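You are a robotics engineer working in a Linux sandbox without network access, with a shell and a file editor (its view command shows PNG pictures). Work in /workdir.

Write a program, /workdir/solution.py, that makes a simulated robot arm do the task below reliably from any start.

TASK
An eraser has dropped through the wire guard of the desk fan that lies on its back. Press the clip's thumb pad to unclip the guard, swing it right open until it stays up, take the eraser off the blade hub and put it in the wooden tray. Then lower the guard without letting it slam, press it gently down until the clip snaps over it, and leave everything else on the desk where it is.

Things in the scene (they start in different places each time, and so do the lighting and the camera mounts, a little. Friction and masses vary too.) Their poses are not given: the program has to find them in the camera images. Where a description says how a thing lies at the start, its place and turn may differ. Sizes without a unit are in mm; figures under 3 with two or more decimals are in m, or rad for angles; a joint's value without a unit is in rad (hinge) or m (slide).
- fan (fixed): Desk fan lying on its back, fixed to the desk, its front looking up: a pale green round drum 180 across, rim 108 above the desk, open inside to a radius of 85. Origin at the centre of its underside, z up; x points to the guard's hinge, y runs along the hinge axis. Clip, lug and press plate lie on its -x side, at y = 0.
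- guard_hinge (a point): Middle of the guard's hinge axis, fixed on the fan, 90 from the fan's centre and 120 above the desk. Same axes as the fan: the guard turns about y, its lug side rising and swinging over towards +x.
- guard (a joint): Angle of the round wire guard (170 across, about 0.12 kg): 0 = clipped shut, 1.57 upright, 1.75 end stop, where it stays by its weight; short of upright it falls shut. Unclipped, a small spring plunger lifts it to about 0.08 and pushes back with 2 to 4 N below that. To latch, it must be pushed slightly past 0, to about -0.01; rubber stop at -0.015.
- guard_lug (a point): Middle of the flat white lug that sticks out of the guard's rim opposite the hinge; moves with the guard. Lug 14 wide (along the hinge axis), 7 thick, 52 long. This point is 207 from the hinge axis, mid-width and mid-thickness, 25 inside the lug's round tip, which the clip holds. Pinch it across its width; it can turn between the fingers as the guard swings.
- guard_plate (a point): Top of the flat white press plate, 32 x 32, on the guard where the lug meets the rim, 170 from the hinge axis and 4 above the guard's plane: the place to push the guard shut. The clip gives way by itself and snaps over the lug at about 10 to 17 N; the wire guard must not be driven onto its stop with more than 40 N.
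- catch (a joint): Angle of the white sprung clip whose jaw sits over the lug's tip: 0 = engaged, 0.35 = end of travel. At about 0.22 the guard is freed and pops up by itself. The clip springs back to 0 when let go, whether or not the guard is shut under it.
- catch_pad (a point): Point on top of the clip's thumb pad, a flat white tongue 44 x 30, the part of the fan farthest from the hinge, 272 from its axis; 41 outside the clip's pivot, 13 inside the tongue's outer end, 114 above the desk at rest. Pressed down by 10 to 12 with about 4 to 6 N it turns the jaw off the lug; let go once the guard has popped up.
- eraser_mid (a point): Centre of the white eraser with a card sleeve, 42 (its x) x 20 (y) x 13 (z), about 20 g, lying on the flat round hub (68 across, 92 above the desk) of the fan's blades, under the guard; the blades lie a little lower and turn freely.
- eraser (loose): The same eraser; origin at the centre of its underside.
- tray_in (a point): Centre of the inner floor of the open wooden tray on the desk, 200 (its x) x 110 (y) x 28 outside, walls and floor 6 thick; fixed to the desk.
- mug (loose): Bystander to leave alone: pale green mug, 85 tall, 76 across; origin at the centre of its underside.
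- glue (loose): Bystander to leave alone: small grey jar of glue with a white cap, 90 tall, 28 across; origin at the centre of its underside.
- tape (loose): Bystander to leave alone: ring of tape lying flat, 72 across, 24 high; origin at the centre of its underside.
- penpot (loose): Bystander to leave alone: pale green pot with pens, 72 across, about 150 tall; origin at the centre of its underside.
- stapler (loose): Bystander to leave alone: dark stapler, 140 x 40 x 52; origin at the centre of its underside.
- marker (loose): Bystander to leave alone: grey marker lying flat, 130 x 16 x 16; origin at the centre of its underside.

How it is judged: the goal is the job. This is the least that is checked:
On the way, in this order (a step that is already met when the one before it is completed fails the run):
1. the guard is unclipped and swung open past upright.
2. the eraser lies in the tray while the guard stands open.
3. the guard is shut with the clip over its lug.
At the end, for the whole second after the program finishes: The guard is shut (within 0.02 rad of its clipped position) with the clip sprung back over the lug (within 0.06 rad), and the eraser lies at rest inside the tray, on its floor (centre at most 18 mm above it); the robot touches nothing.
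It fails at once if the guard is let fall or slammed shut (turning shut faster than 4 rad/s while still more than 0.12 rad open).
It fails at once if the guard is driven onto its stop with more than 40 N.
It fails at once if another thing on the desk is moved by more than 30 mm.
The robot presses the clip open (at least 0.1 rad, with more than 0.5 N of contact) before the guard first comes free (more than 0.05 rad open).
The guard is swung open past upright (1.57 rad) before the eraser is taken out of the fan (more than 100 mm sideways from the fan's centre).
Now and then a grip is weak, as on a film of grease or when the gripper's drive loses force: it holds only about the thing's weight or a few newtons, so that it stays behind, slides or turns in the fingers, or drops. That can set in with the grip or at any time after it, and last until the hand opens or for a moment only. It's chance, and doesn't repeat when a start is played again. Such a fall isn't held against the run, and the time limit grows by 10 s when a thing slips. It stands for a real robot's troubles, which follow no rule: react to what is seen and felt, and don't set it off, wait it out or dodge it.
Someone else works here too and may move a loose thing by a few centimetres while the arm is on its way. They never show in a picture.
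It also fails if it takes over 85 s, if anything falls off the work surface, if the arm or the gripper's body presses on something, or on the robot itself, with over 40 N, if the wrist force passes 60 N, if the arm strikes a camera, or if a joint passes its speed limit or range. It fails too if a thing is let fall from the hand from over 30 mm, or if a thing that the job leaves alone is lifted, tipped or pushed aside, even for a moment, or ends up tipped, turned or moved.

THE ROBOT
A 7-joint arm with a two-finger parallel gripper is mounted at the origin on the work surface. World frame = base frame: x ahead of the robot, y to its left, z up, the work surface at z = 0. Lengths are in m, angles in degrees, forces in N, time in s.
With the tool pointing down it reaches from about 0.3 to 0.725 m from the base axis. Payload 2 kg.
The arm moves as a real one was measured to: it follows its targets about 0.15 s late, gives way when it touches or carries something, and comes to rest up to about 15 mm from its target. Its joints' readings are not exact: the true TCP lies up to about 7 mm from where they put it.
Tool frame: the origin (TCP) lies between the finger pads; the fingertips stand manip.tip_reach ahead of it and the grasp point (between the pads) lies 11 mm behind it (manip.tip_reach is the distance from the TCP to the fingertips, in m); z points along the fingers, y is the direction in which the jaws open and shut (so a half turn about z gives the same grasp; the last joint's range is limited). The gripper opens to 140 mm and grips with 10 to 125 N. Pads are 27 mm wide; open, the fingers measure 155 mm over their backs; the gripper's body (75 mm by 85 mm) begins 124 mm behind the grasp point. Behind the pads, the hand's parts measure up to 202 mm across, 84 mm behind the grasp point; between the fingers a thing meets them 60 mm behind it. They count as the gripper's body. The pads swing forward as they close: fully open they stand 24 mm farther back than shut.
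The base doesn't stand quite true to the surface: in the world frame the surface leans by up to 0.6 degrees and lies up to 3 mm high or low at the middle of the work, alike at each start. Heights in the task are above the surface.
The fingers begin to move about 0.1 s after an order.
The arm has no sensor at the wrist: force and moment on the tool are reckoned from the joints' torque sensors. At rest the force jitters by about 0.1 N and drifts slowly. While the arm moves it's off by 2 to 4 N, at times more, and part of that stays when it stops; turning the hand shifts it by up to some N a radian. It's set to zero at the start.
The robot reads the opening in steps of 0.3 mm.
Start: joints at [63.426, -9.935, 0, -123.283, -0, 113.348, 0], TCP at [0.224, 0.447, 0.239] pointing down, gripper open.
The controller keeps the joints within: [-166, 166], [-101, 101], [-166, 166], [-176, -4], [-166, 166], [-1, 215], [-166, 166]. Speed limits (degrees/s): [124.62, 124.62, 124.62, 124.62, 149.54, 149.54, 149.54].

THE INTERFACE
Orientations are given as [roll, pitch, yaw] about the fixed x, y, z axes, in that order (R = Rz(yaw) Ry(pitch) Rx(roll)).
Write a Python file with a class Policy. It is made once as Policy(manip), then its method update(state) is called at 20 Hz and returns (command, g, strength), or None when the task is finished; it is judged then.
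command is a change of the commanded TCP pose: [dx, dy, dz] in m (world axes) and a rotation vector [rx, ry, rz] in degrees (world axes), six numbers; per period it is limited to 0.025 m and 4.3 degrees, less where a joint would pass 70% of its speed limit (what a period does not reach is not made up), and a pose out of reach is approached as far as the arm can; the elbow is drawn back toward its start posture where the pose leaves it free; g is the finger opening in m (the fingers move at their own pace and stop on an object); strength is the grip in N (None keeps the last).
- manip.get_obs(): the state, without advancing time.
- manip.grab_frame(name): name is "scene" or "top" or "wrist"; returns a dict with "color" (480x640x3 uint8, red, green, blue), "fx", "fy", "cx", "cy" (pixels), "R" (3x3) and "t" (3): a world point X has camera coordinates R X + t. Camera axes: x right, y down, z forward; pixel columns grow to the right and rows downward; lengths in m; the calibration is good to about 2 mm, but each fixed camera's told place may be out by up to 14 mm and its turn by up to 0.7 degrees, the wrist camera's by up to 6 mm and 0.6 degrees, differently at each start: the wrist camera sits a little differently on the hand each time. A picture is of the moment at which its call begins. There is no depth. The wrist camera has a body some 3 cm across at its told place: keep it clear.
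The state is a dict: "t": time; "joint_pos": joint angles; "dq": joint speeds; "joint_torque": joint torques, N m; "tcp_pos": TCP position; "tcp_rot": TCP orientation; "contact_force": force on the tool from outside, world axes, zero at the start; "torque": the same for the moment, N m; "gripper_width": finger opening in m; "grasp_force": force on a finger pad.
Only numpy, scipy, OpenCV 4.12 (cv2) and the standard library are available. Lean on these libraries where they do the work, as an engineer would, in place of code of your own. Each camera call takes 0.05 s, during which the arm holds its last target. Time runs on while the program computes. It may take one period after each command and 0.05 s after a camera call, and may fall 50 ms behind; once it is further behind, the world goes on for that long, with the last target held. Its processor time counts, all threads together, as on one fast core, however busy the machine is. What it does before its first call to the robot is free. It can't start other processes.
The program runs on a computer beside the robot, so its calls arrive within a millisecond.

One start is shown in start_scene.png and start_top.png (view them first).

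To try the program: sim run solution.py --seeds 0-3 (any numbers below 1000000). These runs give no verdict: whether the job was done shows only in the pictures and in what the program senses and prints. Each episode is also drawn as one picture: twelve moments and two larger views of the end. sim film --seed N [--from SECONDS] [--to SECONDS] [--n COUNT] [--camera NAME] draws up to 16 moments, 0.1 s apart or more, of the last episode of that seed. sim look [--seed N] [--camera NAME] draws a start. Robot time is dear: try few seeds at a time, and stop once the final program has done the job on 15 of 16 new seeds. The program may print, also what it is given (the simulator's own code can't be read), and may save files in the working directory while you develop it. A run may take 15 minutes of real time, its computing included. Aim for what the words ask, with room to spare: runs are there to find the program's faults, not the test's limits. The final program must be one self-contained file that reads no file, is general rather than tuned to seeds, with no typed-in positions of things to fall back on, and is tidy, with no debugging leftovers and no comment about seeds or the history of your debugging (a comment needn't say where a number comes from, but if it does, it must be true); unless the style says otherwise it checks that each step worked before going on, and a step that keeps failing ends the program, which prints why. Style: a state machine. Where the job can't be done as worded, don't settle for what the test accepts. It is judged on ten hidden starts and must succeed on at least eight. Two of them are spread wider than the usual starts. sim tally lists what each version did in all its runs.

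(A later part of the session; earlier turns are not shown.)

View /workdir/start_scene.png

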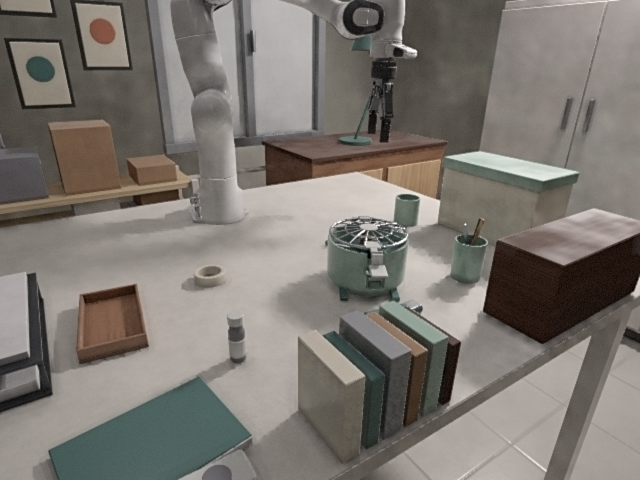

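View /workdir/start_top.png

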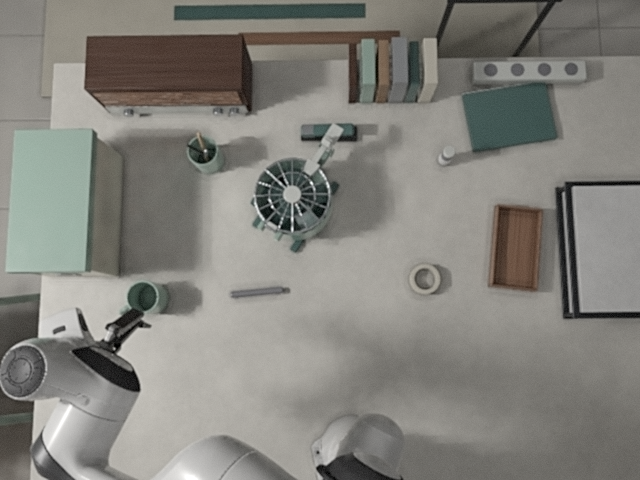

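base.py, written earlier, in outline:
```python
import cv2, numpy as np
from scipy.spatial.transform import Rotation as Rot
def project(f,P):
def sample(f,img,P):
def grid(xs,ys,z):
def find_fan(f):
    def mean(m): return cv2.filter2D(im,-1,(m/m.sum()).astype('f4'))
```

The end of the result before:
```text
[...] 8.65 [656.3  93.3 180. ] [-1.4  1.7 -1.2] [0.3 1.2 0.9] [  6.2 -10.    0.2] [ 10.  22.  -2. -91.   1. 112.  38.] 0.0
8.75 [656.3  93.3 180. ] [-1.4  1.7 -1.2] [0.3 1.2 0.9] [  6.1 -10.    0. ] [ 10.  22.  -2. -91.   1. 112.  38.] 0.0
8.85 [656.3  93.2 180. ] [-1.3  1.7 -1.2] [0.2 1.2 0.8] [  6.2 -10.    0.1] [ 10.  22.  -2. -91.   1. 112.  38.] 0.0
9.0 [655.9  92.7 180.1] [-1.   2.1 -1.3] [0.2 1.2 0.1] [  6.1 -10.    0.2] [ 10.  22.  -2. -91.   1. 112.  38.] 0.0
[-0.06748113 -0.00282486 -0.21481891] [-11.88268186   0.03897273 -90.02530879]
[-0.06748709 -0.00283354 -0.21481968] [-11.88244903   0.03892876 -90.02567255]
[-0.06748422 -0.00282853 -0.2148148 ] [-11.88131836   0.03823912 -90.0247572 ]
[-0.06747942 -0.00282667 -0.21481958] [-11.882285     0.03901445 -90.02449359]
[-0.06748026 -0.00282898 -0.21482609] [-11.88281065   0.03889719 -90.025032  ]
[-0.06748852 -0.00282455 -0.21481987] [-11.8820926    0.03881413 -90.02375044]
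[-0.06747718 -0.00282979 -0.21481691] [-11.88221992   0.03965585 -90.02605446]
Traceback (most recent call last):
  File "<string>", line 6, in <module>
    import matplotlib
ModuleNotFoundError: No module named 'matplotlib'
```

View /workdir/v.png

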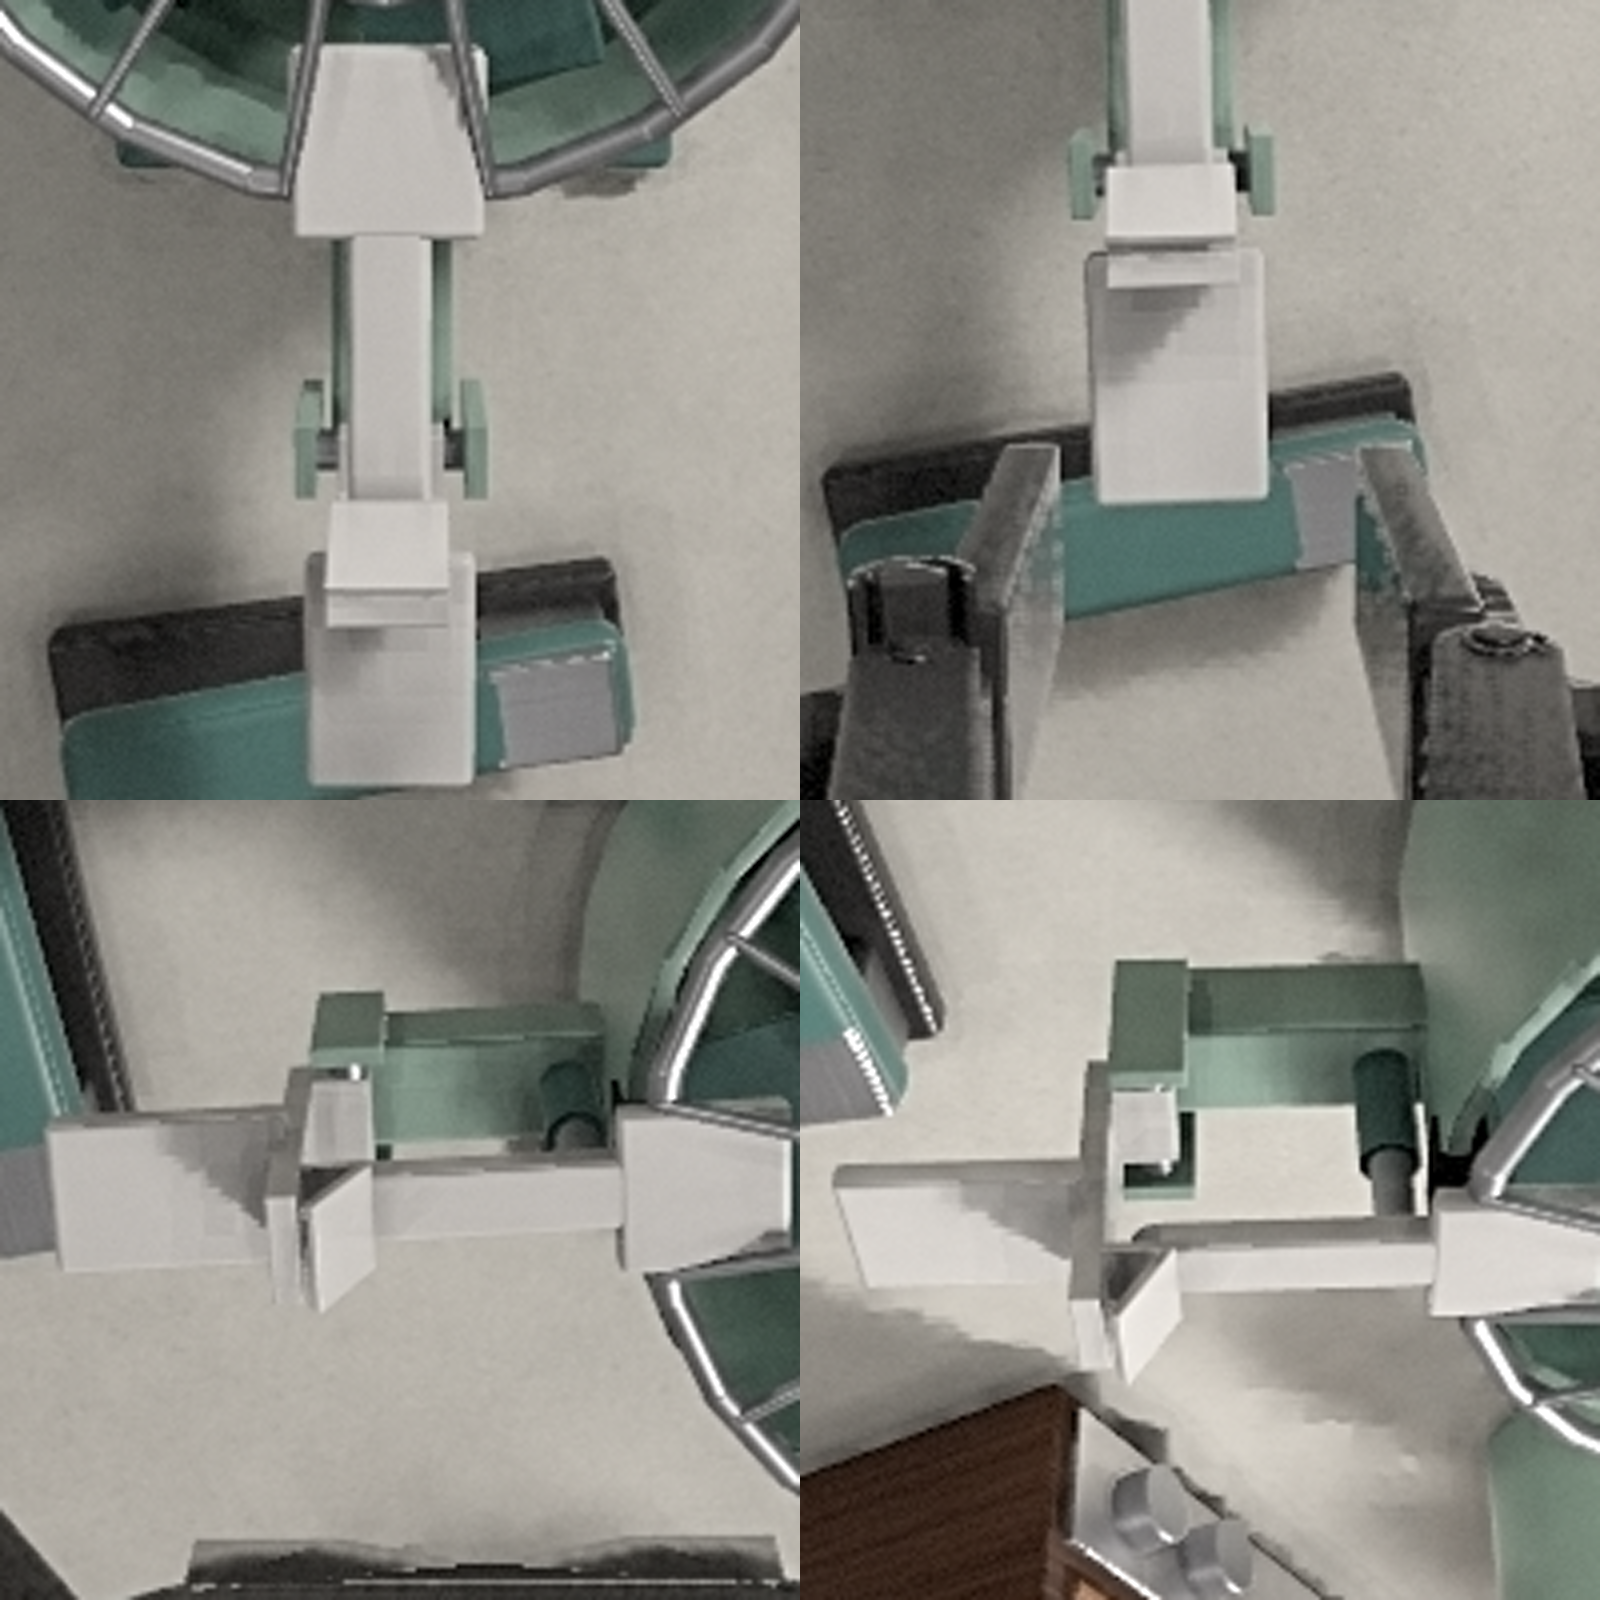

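```bash
cd /workdir; cat > t2.py <<'E'
from base import *
import pickle,glob
from scipy.optimize import least_squares
np.set_printoptions(suppress=True,linewidth=200,precision=1)
l,fr=pickle.load(open('d/p1.pkl','rb'))
fs=[pickle.load(open(p,'rb')) for p in sorted(glob.glob('d/start*'))]
out=[]
items=[(d['wrist'],d['st']) for d in fs]+[(fr[3],fr[3]['st']),(fr[4],fr[4]['st'])]
for f,st in items:
    R=Rot.from_euler('xyz',st['tcp_rot'],degrees=True).as_matrix(); w=st['gripper_width']
    z=0.008-0.024*(w>0.1)
    row=[]
    for sg in (1,-1):
        P=np.array([[-0.0135,sg*w/2,z],[0.0135,sg*w/2,z],[-0.0135,sg*w/2,z-0.05],[-0.0135,sg*(w/2+0.0075),z]])@R.T+st['tcp_pos']
        uv=project(f,P); x,y=(uv[0]-[40,25]).astype(int); print(uv[0])
        im=cv2.resize(f['color'][y:y+80,x:x+80],None,fx=6,fy=6,interpolation=cv2.INTER_CUBIC)
        for p in uv: cv2.circle(im,tuple(((p-[x,y]+0.5)*6).astype(int)),3,(255,0,0),-1)
        row.append(im)
    out.append(np.vstack(row))
cv2.imwrite('v.png',np.hstack(out)[...,::-1])
# triangulate
off={2:(210,195,0,0),3:(210,150,800,0),5:(190,260,0,800),6:(190,170,800,800)}
def px(i,x,y): o=off[i]; return np.array([o[0]+(x-o[2]+.5)/4-.5,o[1]+(y-o[3]+.5)/4-.5])
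pts={'padL':{2:(306,785),3:(1097,503),5:(50,1128),6:(834,1183)},'padR':{2:(474,785),3:(1269,498),5:(62,1273),6:(866,1287)},
'rampLoL':{2:(330,503),3:(1110,166),5:(374,1166),6:(1175,1252)},'rampLoR':{2:(447,502),3:(1234,164),5:(376,1266),6:(1183,1313)},
'rampHiR':{2:(448,589),3:(1236,236),5:(320,1312),6:(1127,1382)},'postR':{2:(447,624),3:(1238,284),5:(276,1303),6:(1078,1370)},
'plateL':{2:(296,236),5:(622,1119),6:(1436,1210)},'plateR':{2:(484,236),5:(626,1272),6:(1434,1316)},
'pivotL':{2:(320,447),3:(1097,168),5:(355,1068),6:(1160,1086)}}
X={}
for k,v in pts.items():
    r=least_squares(lambda P:np.concatenate([project(fr[i],P)-px(i,*q) for i,q in v.items()]),[0.65,0.1,0.12]); X[k]=r.x; print(k,r.x*1e3,r.fun)
o=(X['plateL']+X['plateR'])/2; e=(X['padL']+X['padR'])/2-o; e[2]=0; e/=np.linalg.norm(e); n=np.cross([0,0,1],e)
for k,v in X.items(): print(k,np.array([(v-o)@e+0.186,(v-o)@n,v[2]-o[2]+0.124])*1e3)
E
python3 t2.py
```

View /workdir/v.png

```text
[165.7 262.8]
[452.7 262.8]
[165.7 262.8]
[452.6 262.8]
[273.  251.2]
[346.6 251.2]
[309.8 251.2]
[309.8 251.2]
padL [714.   41.  118.6] [ 1.8 -3.2 -0.4 -3.4 -1.9 -3.1 -4.3  3.7]
padR [729.2  66.1 118.3] [ 0.9 -2.7  0.  -3.  -1.7 -2.2 -4.   3.2]
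rampLoL [666.5  74.8 130.9] [ 1.2 -3.1 -0.8 -3.6 -2.5 -1.9 -4.5  2.8]
rampLoR [676.6  91.2 129.8] [ 1.2 -2.9 -0.5 -3.6 -2.1 -2.4 -5.   3.1]
rampHiR [684.3  86.6 144. ] [ 1.1 -2.7 -0.3 -3.9 -2.5 -2.4 -4.7  3.3]
postR [691.1  82.7 140.9] [ 1.3 -2.1 -0.5 -3.7 -2.6 -2.1 -3.6  2.8]
plateL [624.9  92.5 128.3] [ 0.3 -3.7 -0.7 -2.5 -3.2  2.8]
plateR [639.8 118.5 128.3] [-0.2 -4.  -0.4 -1.7 -4.   2.7]
pivotL [667.8  69.4  95.8] [ 1.1 -1.9 -0.2 -3.7 -0.7 -2.7 -5.   2.6]
padL [289.1 -14.7 114.3]
padR [289.6  14.7 114. ]
rampLoL [231.   -9.4 126.6]
rampLoR [231.4   9.9 125.5]
rampHiR [240.4   9.8 139.7]
postR [248.3   9.8 136.6]
plateL [186.1 -15.  124. ]
plateR [185.9  15.  124. ]
pivotL [234.8 -13.3  91.4]
```

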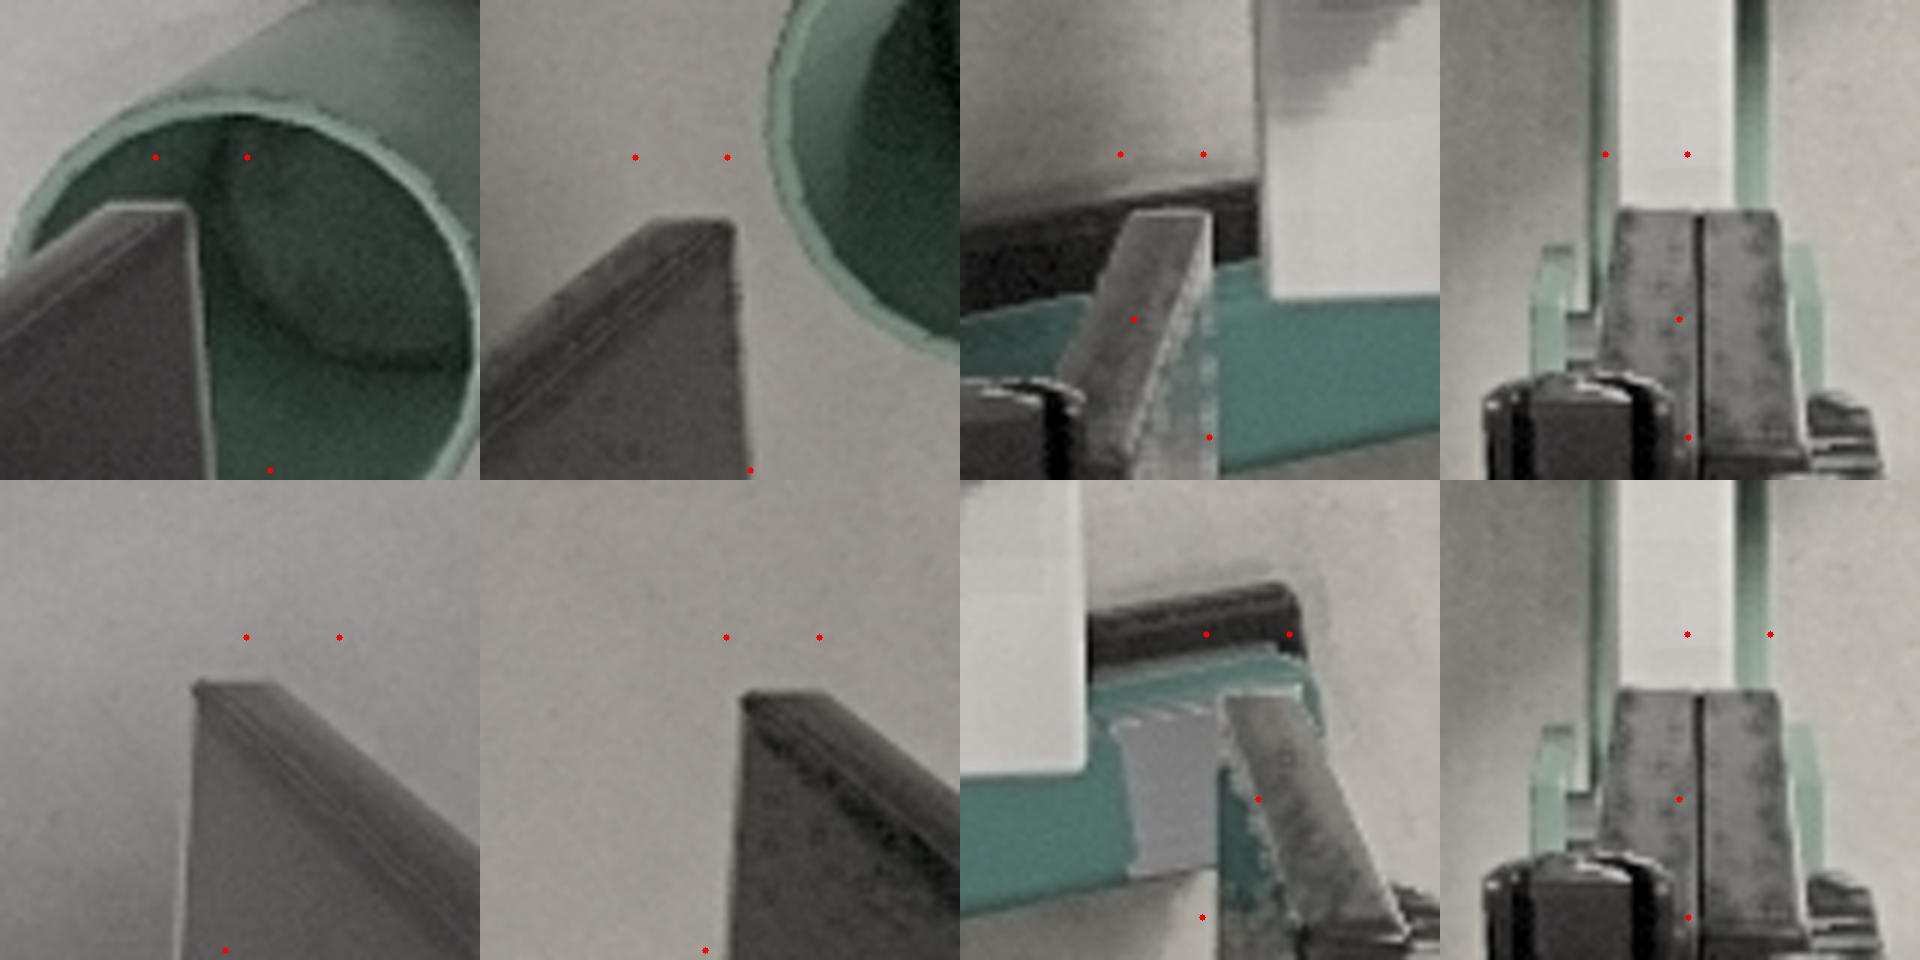

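```bash
cd /workdir; mkdir -p w; for s in $(seq 0 23); do p=$(sim look --seed $s --camera wrist | awk '{print $2}'); cp $p w/w$s.png; done; python3 -c "
import cv2,numpy as np
out=[]
for s in range(24):
    im=cv2.imread(f'w/w{s}.png'); cv2.circle(im,(166,263),1,(0,0,255),-1); cv2.circle(im,(453,263),1,(0,0,255),-1)
    out.append(cv2.resize(np.hstack([im[235:375,90:200],im[235:375,420:530]]),None,fx=1.5,fy=1.5))
cv2.imwrite('v.png',np.vstack([np.hstack(out[k:k+6]) for k in range(0,24,6)]))"
```

View /workdir/v.png

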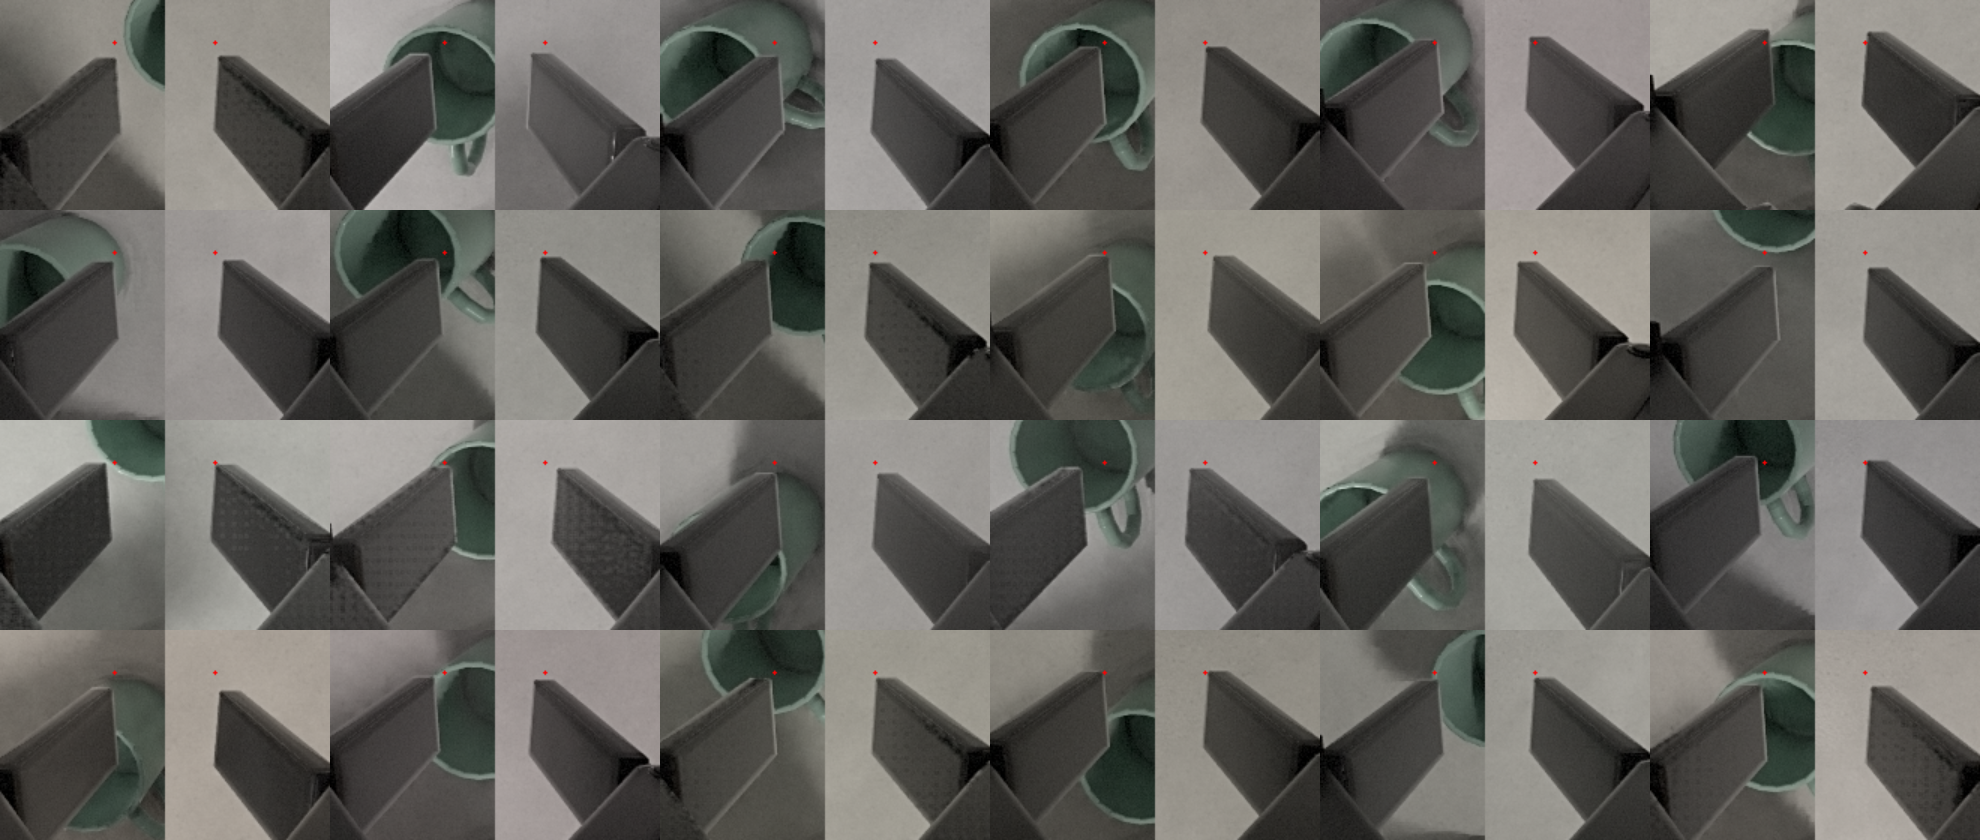

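```bash
cd /workdir; cat >> base.py <<'E'
from scipy.optimize import least_squares
from scipy.ndimage import gaussian_filter1d
def segs(pairs,step):
    P,T=[],[]
    for a,b in pairs:
        a,b=np.array(a,float),np.array(b,float); n=max(2,int(np.linalg.norm(b-a)/step))
        P.append(a+np.outer((np.arange(n)+.5)/n,b-a)); T.append(np.tile((b-a)/np.linalg.norm(b-a),(n,1)))
    return np.vstack(P),np.vstack(T)
def fit_edges(img,model,x0,sigma,reaches):
    """model(x)->(uv, uv2): the brighter side lies to the left of uv->uv2"""
    x=np.array(x0,float); x0=x.copy(); sigma=np.array(sigma,float)
    for reach in reaches:
        uv,uv2=model(x); t=uv2-uv; t/=np.linalg.norm(t,axis=1)[:,None]; n=np.c_[t[:,1],-t[:,0]]
        s=np.arange(-reach-2,reach+2.01,0.25)
        q=(uv[:,None]+s[None,:,None]*n[:,None]).astype('f4')
        pr=sum(cv2.remap(img,q[...,0]+np.float32(k)*t[:,:1].astype('f4'),q[...,1]+np.float32(k)*t[:,1:].astype('f4'),cv2.INTER_LINEAR,borderMode=cv2.BORDER_REPLICATE) for k in (-1,0,1))/3
        g=gaussian_filter1d(pr,2.5,axis=1,order=1)[:,8:-8]*4; s=s[8:-8]
        k=(g*(1-0.5*(s/reach)**2)).argmax(1); st=g[np.arange(len(k)),k]
        w=np.clip(st/10,0,1)*(st>3); hit=uv+s[k,None]*n
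        def res(z): return np.r_[w*((model(x0+z*sigma)[0]-hit)*n).sum(1),0.5*z]
        r=least_squares(res,(x-x0)/sigma,loss='cauchy',f_scale=max(0.6,reach/4),max_nfev=12)
        x=x0+r.x*sigma
    d=((model(x)[0]-hit)*n).sum(1)
    return x,(w>0)&(abs(d)<1),hit,d
E
cat > t3.py <<'E'
from base import *
import pickle,glob
np.set_printoptions(suppress=True,linewidth=200,precision=2)
d=pickle.load(open(sorted(glob.glob('d/start*'))[0],'rb')); f=dict(d['wrist']); st=d['st']
R=Rot.from_euler('xyz',st['tcp_rot'],degrees=True).as_matrix()
f['t']=f['t']+f['R']@st['tcp_pos']; f['R']=f['R']@R
def fmodel(hw,zt,th=0.0075):
    pr=[]
    for sg in (1,-1):
        y=sg*0.07; yo=sg*(0.07+th)
        e=[((-hw,yo,zt-0.03),(-hw,yo,zt-0.002)),((-hw,yo-sg*.001,zt),(-hw,y+sg*.001,zt)),((-hw+.001,y,zt),(hw-.001,y,zt)),((hw,y,zt-.002),(hw,y,zt-0.025))]
        pr+= e if sg==1 else [(b,a) for a,b in e]
    return segs(pr,0.001)
def moved(f,x):
    dR=Rot.from_rotvec(x[3:6]).as_matrix(); return dict(f,R=dR@f['R'],t=dR@f['t']+x[:3])
out=[];X=[]
P0,T0=fmodel(0.0135,-0.016)
for s in range(24):
    im=cv2.imread(f'w/w{s}.png')[...,::-1].copy(); g=im[...,1].astype('f4')
    def model(x):
        ff=moved(f,x); P=P0.copy(); P[:,0]*=1+x[6]/0.0135; P[:,1]+=np.sign(P[:,1])*(abs(P[:,1])>0.0774)*x[7]; return project(ff,P),project(ff,P+1e-3*T0)
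    x,ok,hit,dd=fit_edges(g,model,np.zeros(8),[.003]*3+[.005]*3+[.002,.002],[16,8,4,2,2])
    c=project(moved(f,x),[[0,0,-0.016]])[0]-project(f,[[0,0,-0.016]])[0]
    print(s,x*1e3,ok.mean(),dd[ok].std(),c); X.append(np.r_[x*1e3,c])
    b=cv2.resize(im,None,fx=2,fy=2)
    for p in model(x)[0]: b[int(p[1]*2+1),int(p[0]*2+1)]=(255,0,0)
    out.append(np.hstack([b[480:750,220:380],b[480:750,860:1020]]))
print(np.mean(X,0),np.std(X,0))
cv2.imwrite('v.png',np.vstack([np.hstack(out[k:k+6]) for k in range(0,24,6)])[...,::-1])
E
python3 t3.py
```

View /workdir/v.png

```text
0 [-0.17  3.   -1.63 -3.92  3.91 -4.96 -0.9  -0.92] 0.98125 0.2904060590469359 [1.52 8.24]
1 [-4.02  1.51 -1.66 -7.83 -2.74 -8.53 -0.85 -1.37] 0.9125 0.21216015120161344 [-8.97  6.93]
2 [-3.6   3.6   0.65 -3.32 19.05  3.62 -1.   -0.71] 0.83125 0.24349367599806812 [0.58 8.51]
3 [ 1.26  0.41 -3.6  -4.73 -8.95 -8.52 -0.3  -1.55] 0.88125 0.19390798410089485 [-0.9   3.88]
4 [-5.26 -2.63  2.82 -3.33 19.59 -8.78 -0.98 -0.81] 0.84375 0.2751395608094311 [-1.82 -4.51]
5 [ 1.71 -4.48  0.41 -0.4  -2.86  4.43 -0.7  -0.96] 0.9625 0.2558169365186506 [ 2.03 -9.  ]
6 [ 2.88  2.43 -5.08  2.13 -7.81 -4.29 -0.53 -1.09] 0.94375 0.15720662348416164 [2.67 5.41]
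7 [-11.55   1.68  -2.69   2.18  39.94 -16.22  -1.39  -0.63] 0.85625 0.38126043961665823 [-5.85  3.13]
8 [-6.3   1.7  -2.17 -1.76 18.17  3.84 -0.96 -0.77] 0.95 0.28276646797530414 [-5.4   4.75]
9 [ 2.17  1.13 -2.43  1.41 -1.24 -7.02 -0.52 -1.26] 0.8375 0.2319050326112496 [4.21 2.34]
10 [ -4.22   2.45   2.33  -0.09  -2.73 -10.29  -1.5   -1.13] 0.83125 0.2017044849430149 [-9.    4.45]
11 [ 1.31  3.39  1.94 -2.23  2.55 -1.67 -1.33 -1.63] 0.85625 0.22473213336097966 [3.82 7.28]
12 [ 0.89 -0.84 -4.34 -2.77 -8.18  3.31 -0.59 -0.67] 1.0 0.14348289838817896 [-1.99  0.54]
13 [ 2.85  1.71 -3.74  2.79  0.55  1.59 -0.56 -0.77] 1.0 0.16378039097037286 [5.93 3.23]
14 [-1.55  2.23 -1.34 -3.33  8.54 -3.11 -0.87 -0.84] 0.9625 0.3137402371235763 [0.59 6.31]
15 [ -28.29  -19.85   12.74 -100.07  117.47   11.53   -1.06   -0.09] 0.64375 0.40963157768867636 [-8.41 -0.11]
16 [-0.69  4.82 -2.9   1.31 -2.5  -0.14 -0.64 -1.02] 0.96875 0.34643266814265694 [-2.57 10.03]
17 [-4.29 -2.2  -5.68 -2.7  13.57 -0.12 -0.75 -0.91] 0.95625 0.27376118390833876 [-3.2  -1.97]
18 [ 0.84  4.52 -3.73 -2.69 -2.43 -1.59 -0.57 -1.32] 0.85625 0.2560796517074477 [ 0.65 11.43]
19 [-8.7  -0.04 -0.98 -6.6  22.11  1.86 -0.96 -0.99] 0.89375 0.3966531852620832 [-8.46  2.99]
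20 [-10.05   1.54  -3.85   1.61  39.7  -15.23  -1.57  -0.36] 0.86875 0.44533430669162094 [-2.99  3.39]
21 [-5.01 -0.8  -3.37  2.39 22.26 -2.11 -0.94 -0.78] 1.0 0.28049368756054 [-0.74 -1.84]
22 [-0.06  2.03  1.45  0.68  1.87 -5.62 -0.59 -0.71] 1.0 0.12607716209661024 [0.99 3.47]
23 [-3.76  2.16 -5.59 -4.8  17.71  1.4  -0.93 -0.86] 0.99375 0.31097359855089823 [-0.39  7.99]
[-3.48  0.4  -1.35 -5.67 12.81 -2.78 -0.87 -0.92 -1.57  3.62] [ 6.53  4.75  3.81 19.9  25.76  6.39  0.32  0.34  4.21  4.63]
```

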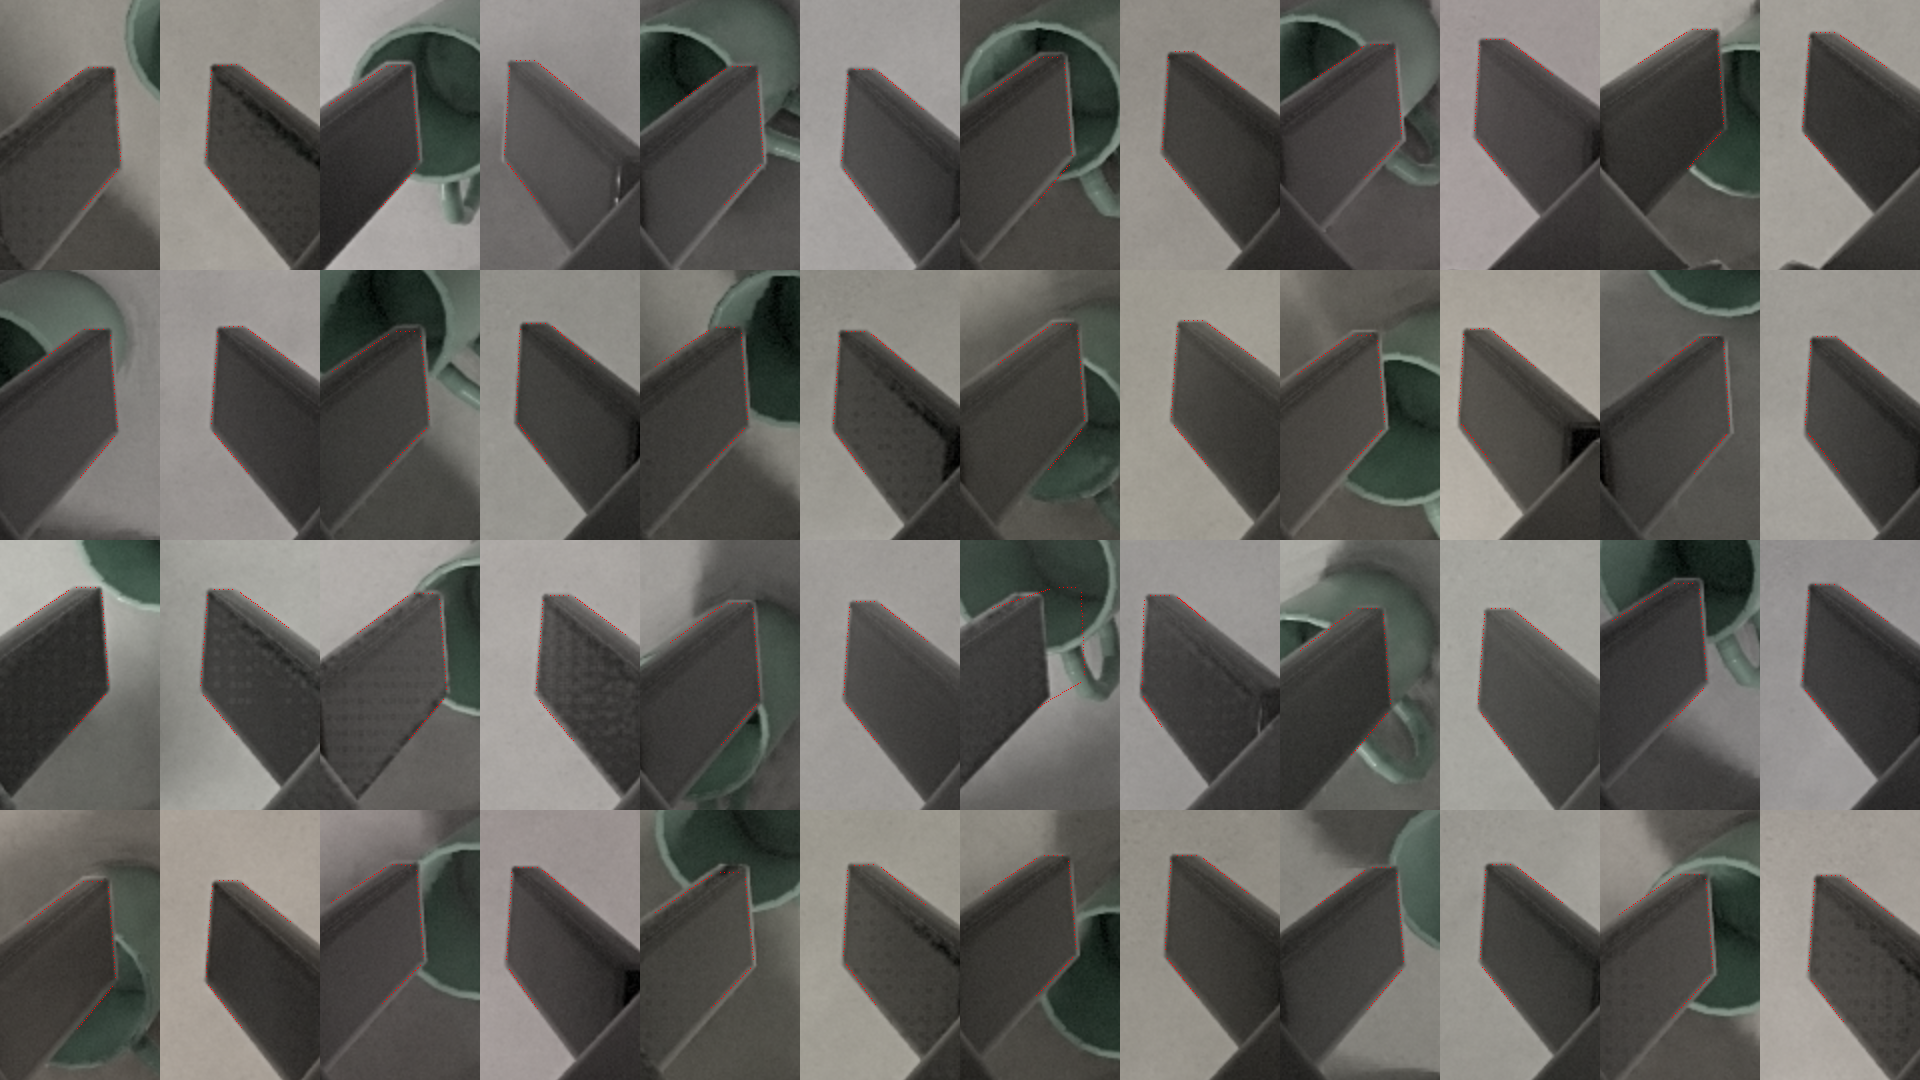

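```bash
cd /workdir; python3 - <<'E'
s=open('base.py').read()
s=s.replace("""        def res(z): return np.r_[w*((model(x0+z*sigma)[0]-hit)*n).sum(1),0.5*z]
        r=least_squares(res,(x-x0)/sigma,loss='cauchy',f_scale=max(0.6,reach/4),max_nfev=12)""",
"""        sc=max(0.6,reach/4)
        def res(z):
            d=((model(x0+z*sigma)[0]-hit)*n).sum(1)
            return np.r_[w*sc*np.sign(d)*np.sqrt(np.log1p((d/sc)**2)),z]
        r=least_squares(res,(x-x0)/sigma,max_nfev=8)""")
s+='''
def fmodel(hw=0.0129,zt=-0.017,th=0.0066):
    pr=[]
    for sg in (1,-1):
        y=sg*0.07; yo=sg*(0.07+th)
        e=[((-hw,yo,zt-0.03),(-hw,yo,zt-0.002)),((-hw,yo-sg*.001,zt),(-hw,y+sg*.001,zt)),((-hw+.001,y,zt),(hw-.001,y,zt)),((hw,y,zt-.002),(hw,y,zt-0.025))]
        pr+= e if sg==1 else [(b,a) for a,b in e]
    return segs(pr,0.001)
def moved(f,x):
    dR=Rot.from_rotvec(x[3:6]).as_matrix(); return dict(f,R=dR@f['R'],t=dR@f['t']+x[:3])
'''
open('base.py','w').write(s)
E
cat > t4.py <<'E'
from base import *
import pickle,glob,time
np.set_printoptions(suppress=True,linewidth=200,precision=2)
l,fr=pickle.load(open('d/p1.pkl','rb'))
f=dict(fr[0]); st=f['st']
R=Rot.from_euler('xyz',st['tcp_rot'],degrees=True).as_matrix()
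f['t']=f['t']+f['R']@st['tcp_pos']; f['R']=f['R']@R
g=np.max([fr[i]['color'][...,0] for i in (0,1,2)],0).astype('f4'); P0,T0=fmodel()
t=time.time()
xc,ok,hit,dd=fit_edges(g,lambda x:(project(moved(f,x),P0),project(moved(f,x),P0+1e-3*T0)),np.zeros(6),[.003]*3+[.005]*3,[16,8,4,2]); print(xc*1e3,ok.mean(),time.time()-t)
fr=[moved(f,xc) for f in fr]
off={2:(210,195,0,0),3:(210,150,800,0),5:(190,260,0,800),6:(190,170,800,800)}
def px(i,x,y): o=off[i]; return np.array([o[0]+(x-o[2]+.5)/4-.5,o[1]+(y-o[3]+.5)/4-.5])
pts={'padL':{2:(306,785),3:(1097,503),5:(50,1128),6:(834,1183)},'padR':{2:(474,785),3:(1269,498),5:(62,1273),6:(866,1287)},
'rampLoL':{2:(330,503),3:(1110,166),5:(374,1166),6:(1175,1252)},'rampLoR':{2:(447,502),3:(1234,164),5:(376,1266),6:(1183,1313)},
'rampHiR':{2:(448,589),3:(1236,236),5:(320,1312),6:(1127,1382)},'postR':{2:(447,624),3:(1238,284),5:(276,1303),6:(1078,1370)},
'plateL':{2:(296,236),5:(622,1119),6:(1436,1210)},'plateR':{2:(484,236),5:(626,1272),6:(1434,1316)},
'pivotL':{2:(320,447),3:(1097,168),5:(355,1068),6:(1160,1086)}}
X={}
for k,v in pts.items():
    r=least_squares(lambda P:np.concatenate([project(fr[i],P)-px(i,*q) for i,q in v.items()]),[0.65,0.1,0.12]); X[k]=r.x; print(k,r.x*1e3,r.fun)
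o=(X['plateL']+X['plateR'])/2; e=(X['padL']+X['padR'])/2-o; e[2]=0; e/=np.linalg.norm(e); n=np.cross([0,0,1],e)
for k,v in X.items(): print(k,np.array([(v-o)@e+0.186,(v-o)@n,v[2]-o[2]+0.124])*1e3)
# cap
a=np.linspace(0,2*np.pi,48,endpoint=False); C=np.c_[np.cos(a),np.sin(a),0*a]; T=np.c_[-np.sin(a),np.cos(a),0*a]
hits=[]
for i in (1,2,4):
    c0=np.r_[(o-0.096*e)[:2],0.0205]
    def m(x): P=np.r_[x[:2],0.14]+x[2]*C; return project(fr[i],P),project(fr[i],P+1e-3*T)
    x,ok,hit,dd=fit_edges(fr[i]['color'][...,0].astype('f4'),m,c0,[.01,.01,.003],[12,6,3,2]); print(x*1e3,ok.mean(),dd.std(),(x[:2]-o[:2])@e[:2],(x[:2]-o[:2])@n[:2])
def rect(f,z):
    u=np.arange(-0.2,0.11,0.0003); v=np.arange(-0.1,0.1,0.0003)
    P=o+u[:,None,None]*e+v[None,:,None]*n; P[...,2]=z
    im=sample(f,f['color'],P)
    for k in range(-20,11): cv2.line(im,(0,int((k*.01+.2)/.0003)),(20 if k%5 else 60,int((k*.01+.2)/.0003)),(255,0,0))
    return im
cv2.imwrite('v.png',np.hstack([rect(fr[i],o[2]) for i in (1,2,3)])[...,::-1])
E
python3 t4.py
```

View /workdir/v.png

```text
[ 1.6   3.4  -0.78 -3.13 -3.49 -5.48] 1.0 0.016193389892578125
padL [713.19  39.8  111.84] [ 1.87 -1.59 -0.97  0.1   1.08 -1.87 -2.35  1.92]
padR [728.86  65.32 111.16] [ 1.02 -1.5  -0.55  0.31  1.24 -1.11 -2.33  1.51]
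rampLoL [665.03  74.45 124.56] [ 1.41 -1.45 -1.25  0.35  0.68 -0.72 -1.7   1.04]
rampLoR [675.35  91.18 123.21] [ 1.43 -1.44 -1.03  0.25  1.16 -1.22 -2.37  1.44]
rampHiR [683.24  86.39 137.62] [ 1.34 -1.27 -0.79  0.12  0.89 -1.38 -2.09  1.53]
postR [690.15  82.33 134.35] [ 1.51 -0.71 -1.01  0.21  0.65 -1.04 -1.17  1.02]
plateL [623.63  92.13 122.01] [ 0.49 -0.43  1.03 -1.33 -1.44  0.91]
plateR [638.93 118.59 121.61] [-0.   -1.04  1.34 -0.69 -2.47  0.84]
pivotL [666.33  69.15  88.83] [ 1.24 -0.42 -0.66 -0.14  2.15 -1.28 -2.57  0.96]
padL [289.84 -14.97 114.04]
padR [290.4   14.97 113.35]
rampLoL [230.76  -9.53 126.75]
rampLoR [231.18  10.13 125.41]
rampHiR [240.4    9.99 139.81]
postR [248.41  10.   136.55]
plateL [186.11 -15.29 124.2 ]
plateR [185.89  15.29 123.8 ]
pivotL [234.57 -13.43  91.03]
[553.93 150.75  18.98] 1.0 0.21302011386570457 -0.08968804281597437 -9.439125930625438e-05
[553.51 151.3   18.8 ] 1.0 0.29058569532336 -0.09032426213599405 0.00016836114036015087
[554.33 151.19  18.74] 1.0 0.2692017131159799 -0.08956284752368258 0.000485310532876784
```

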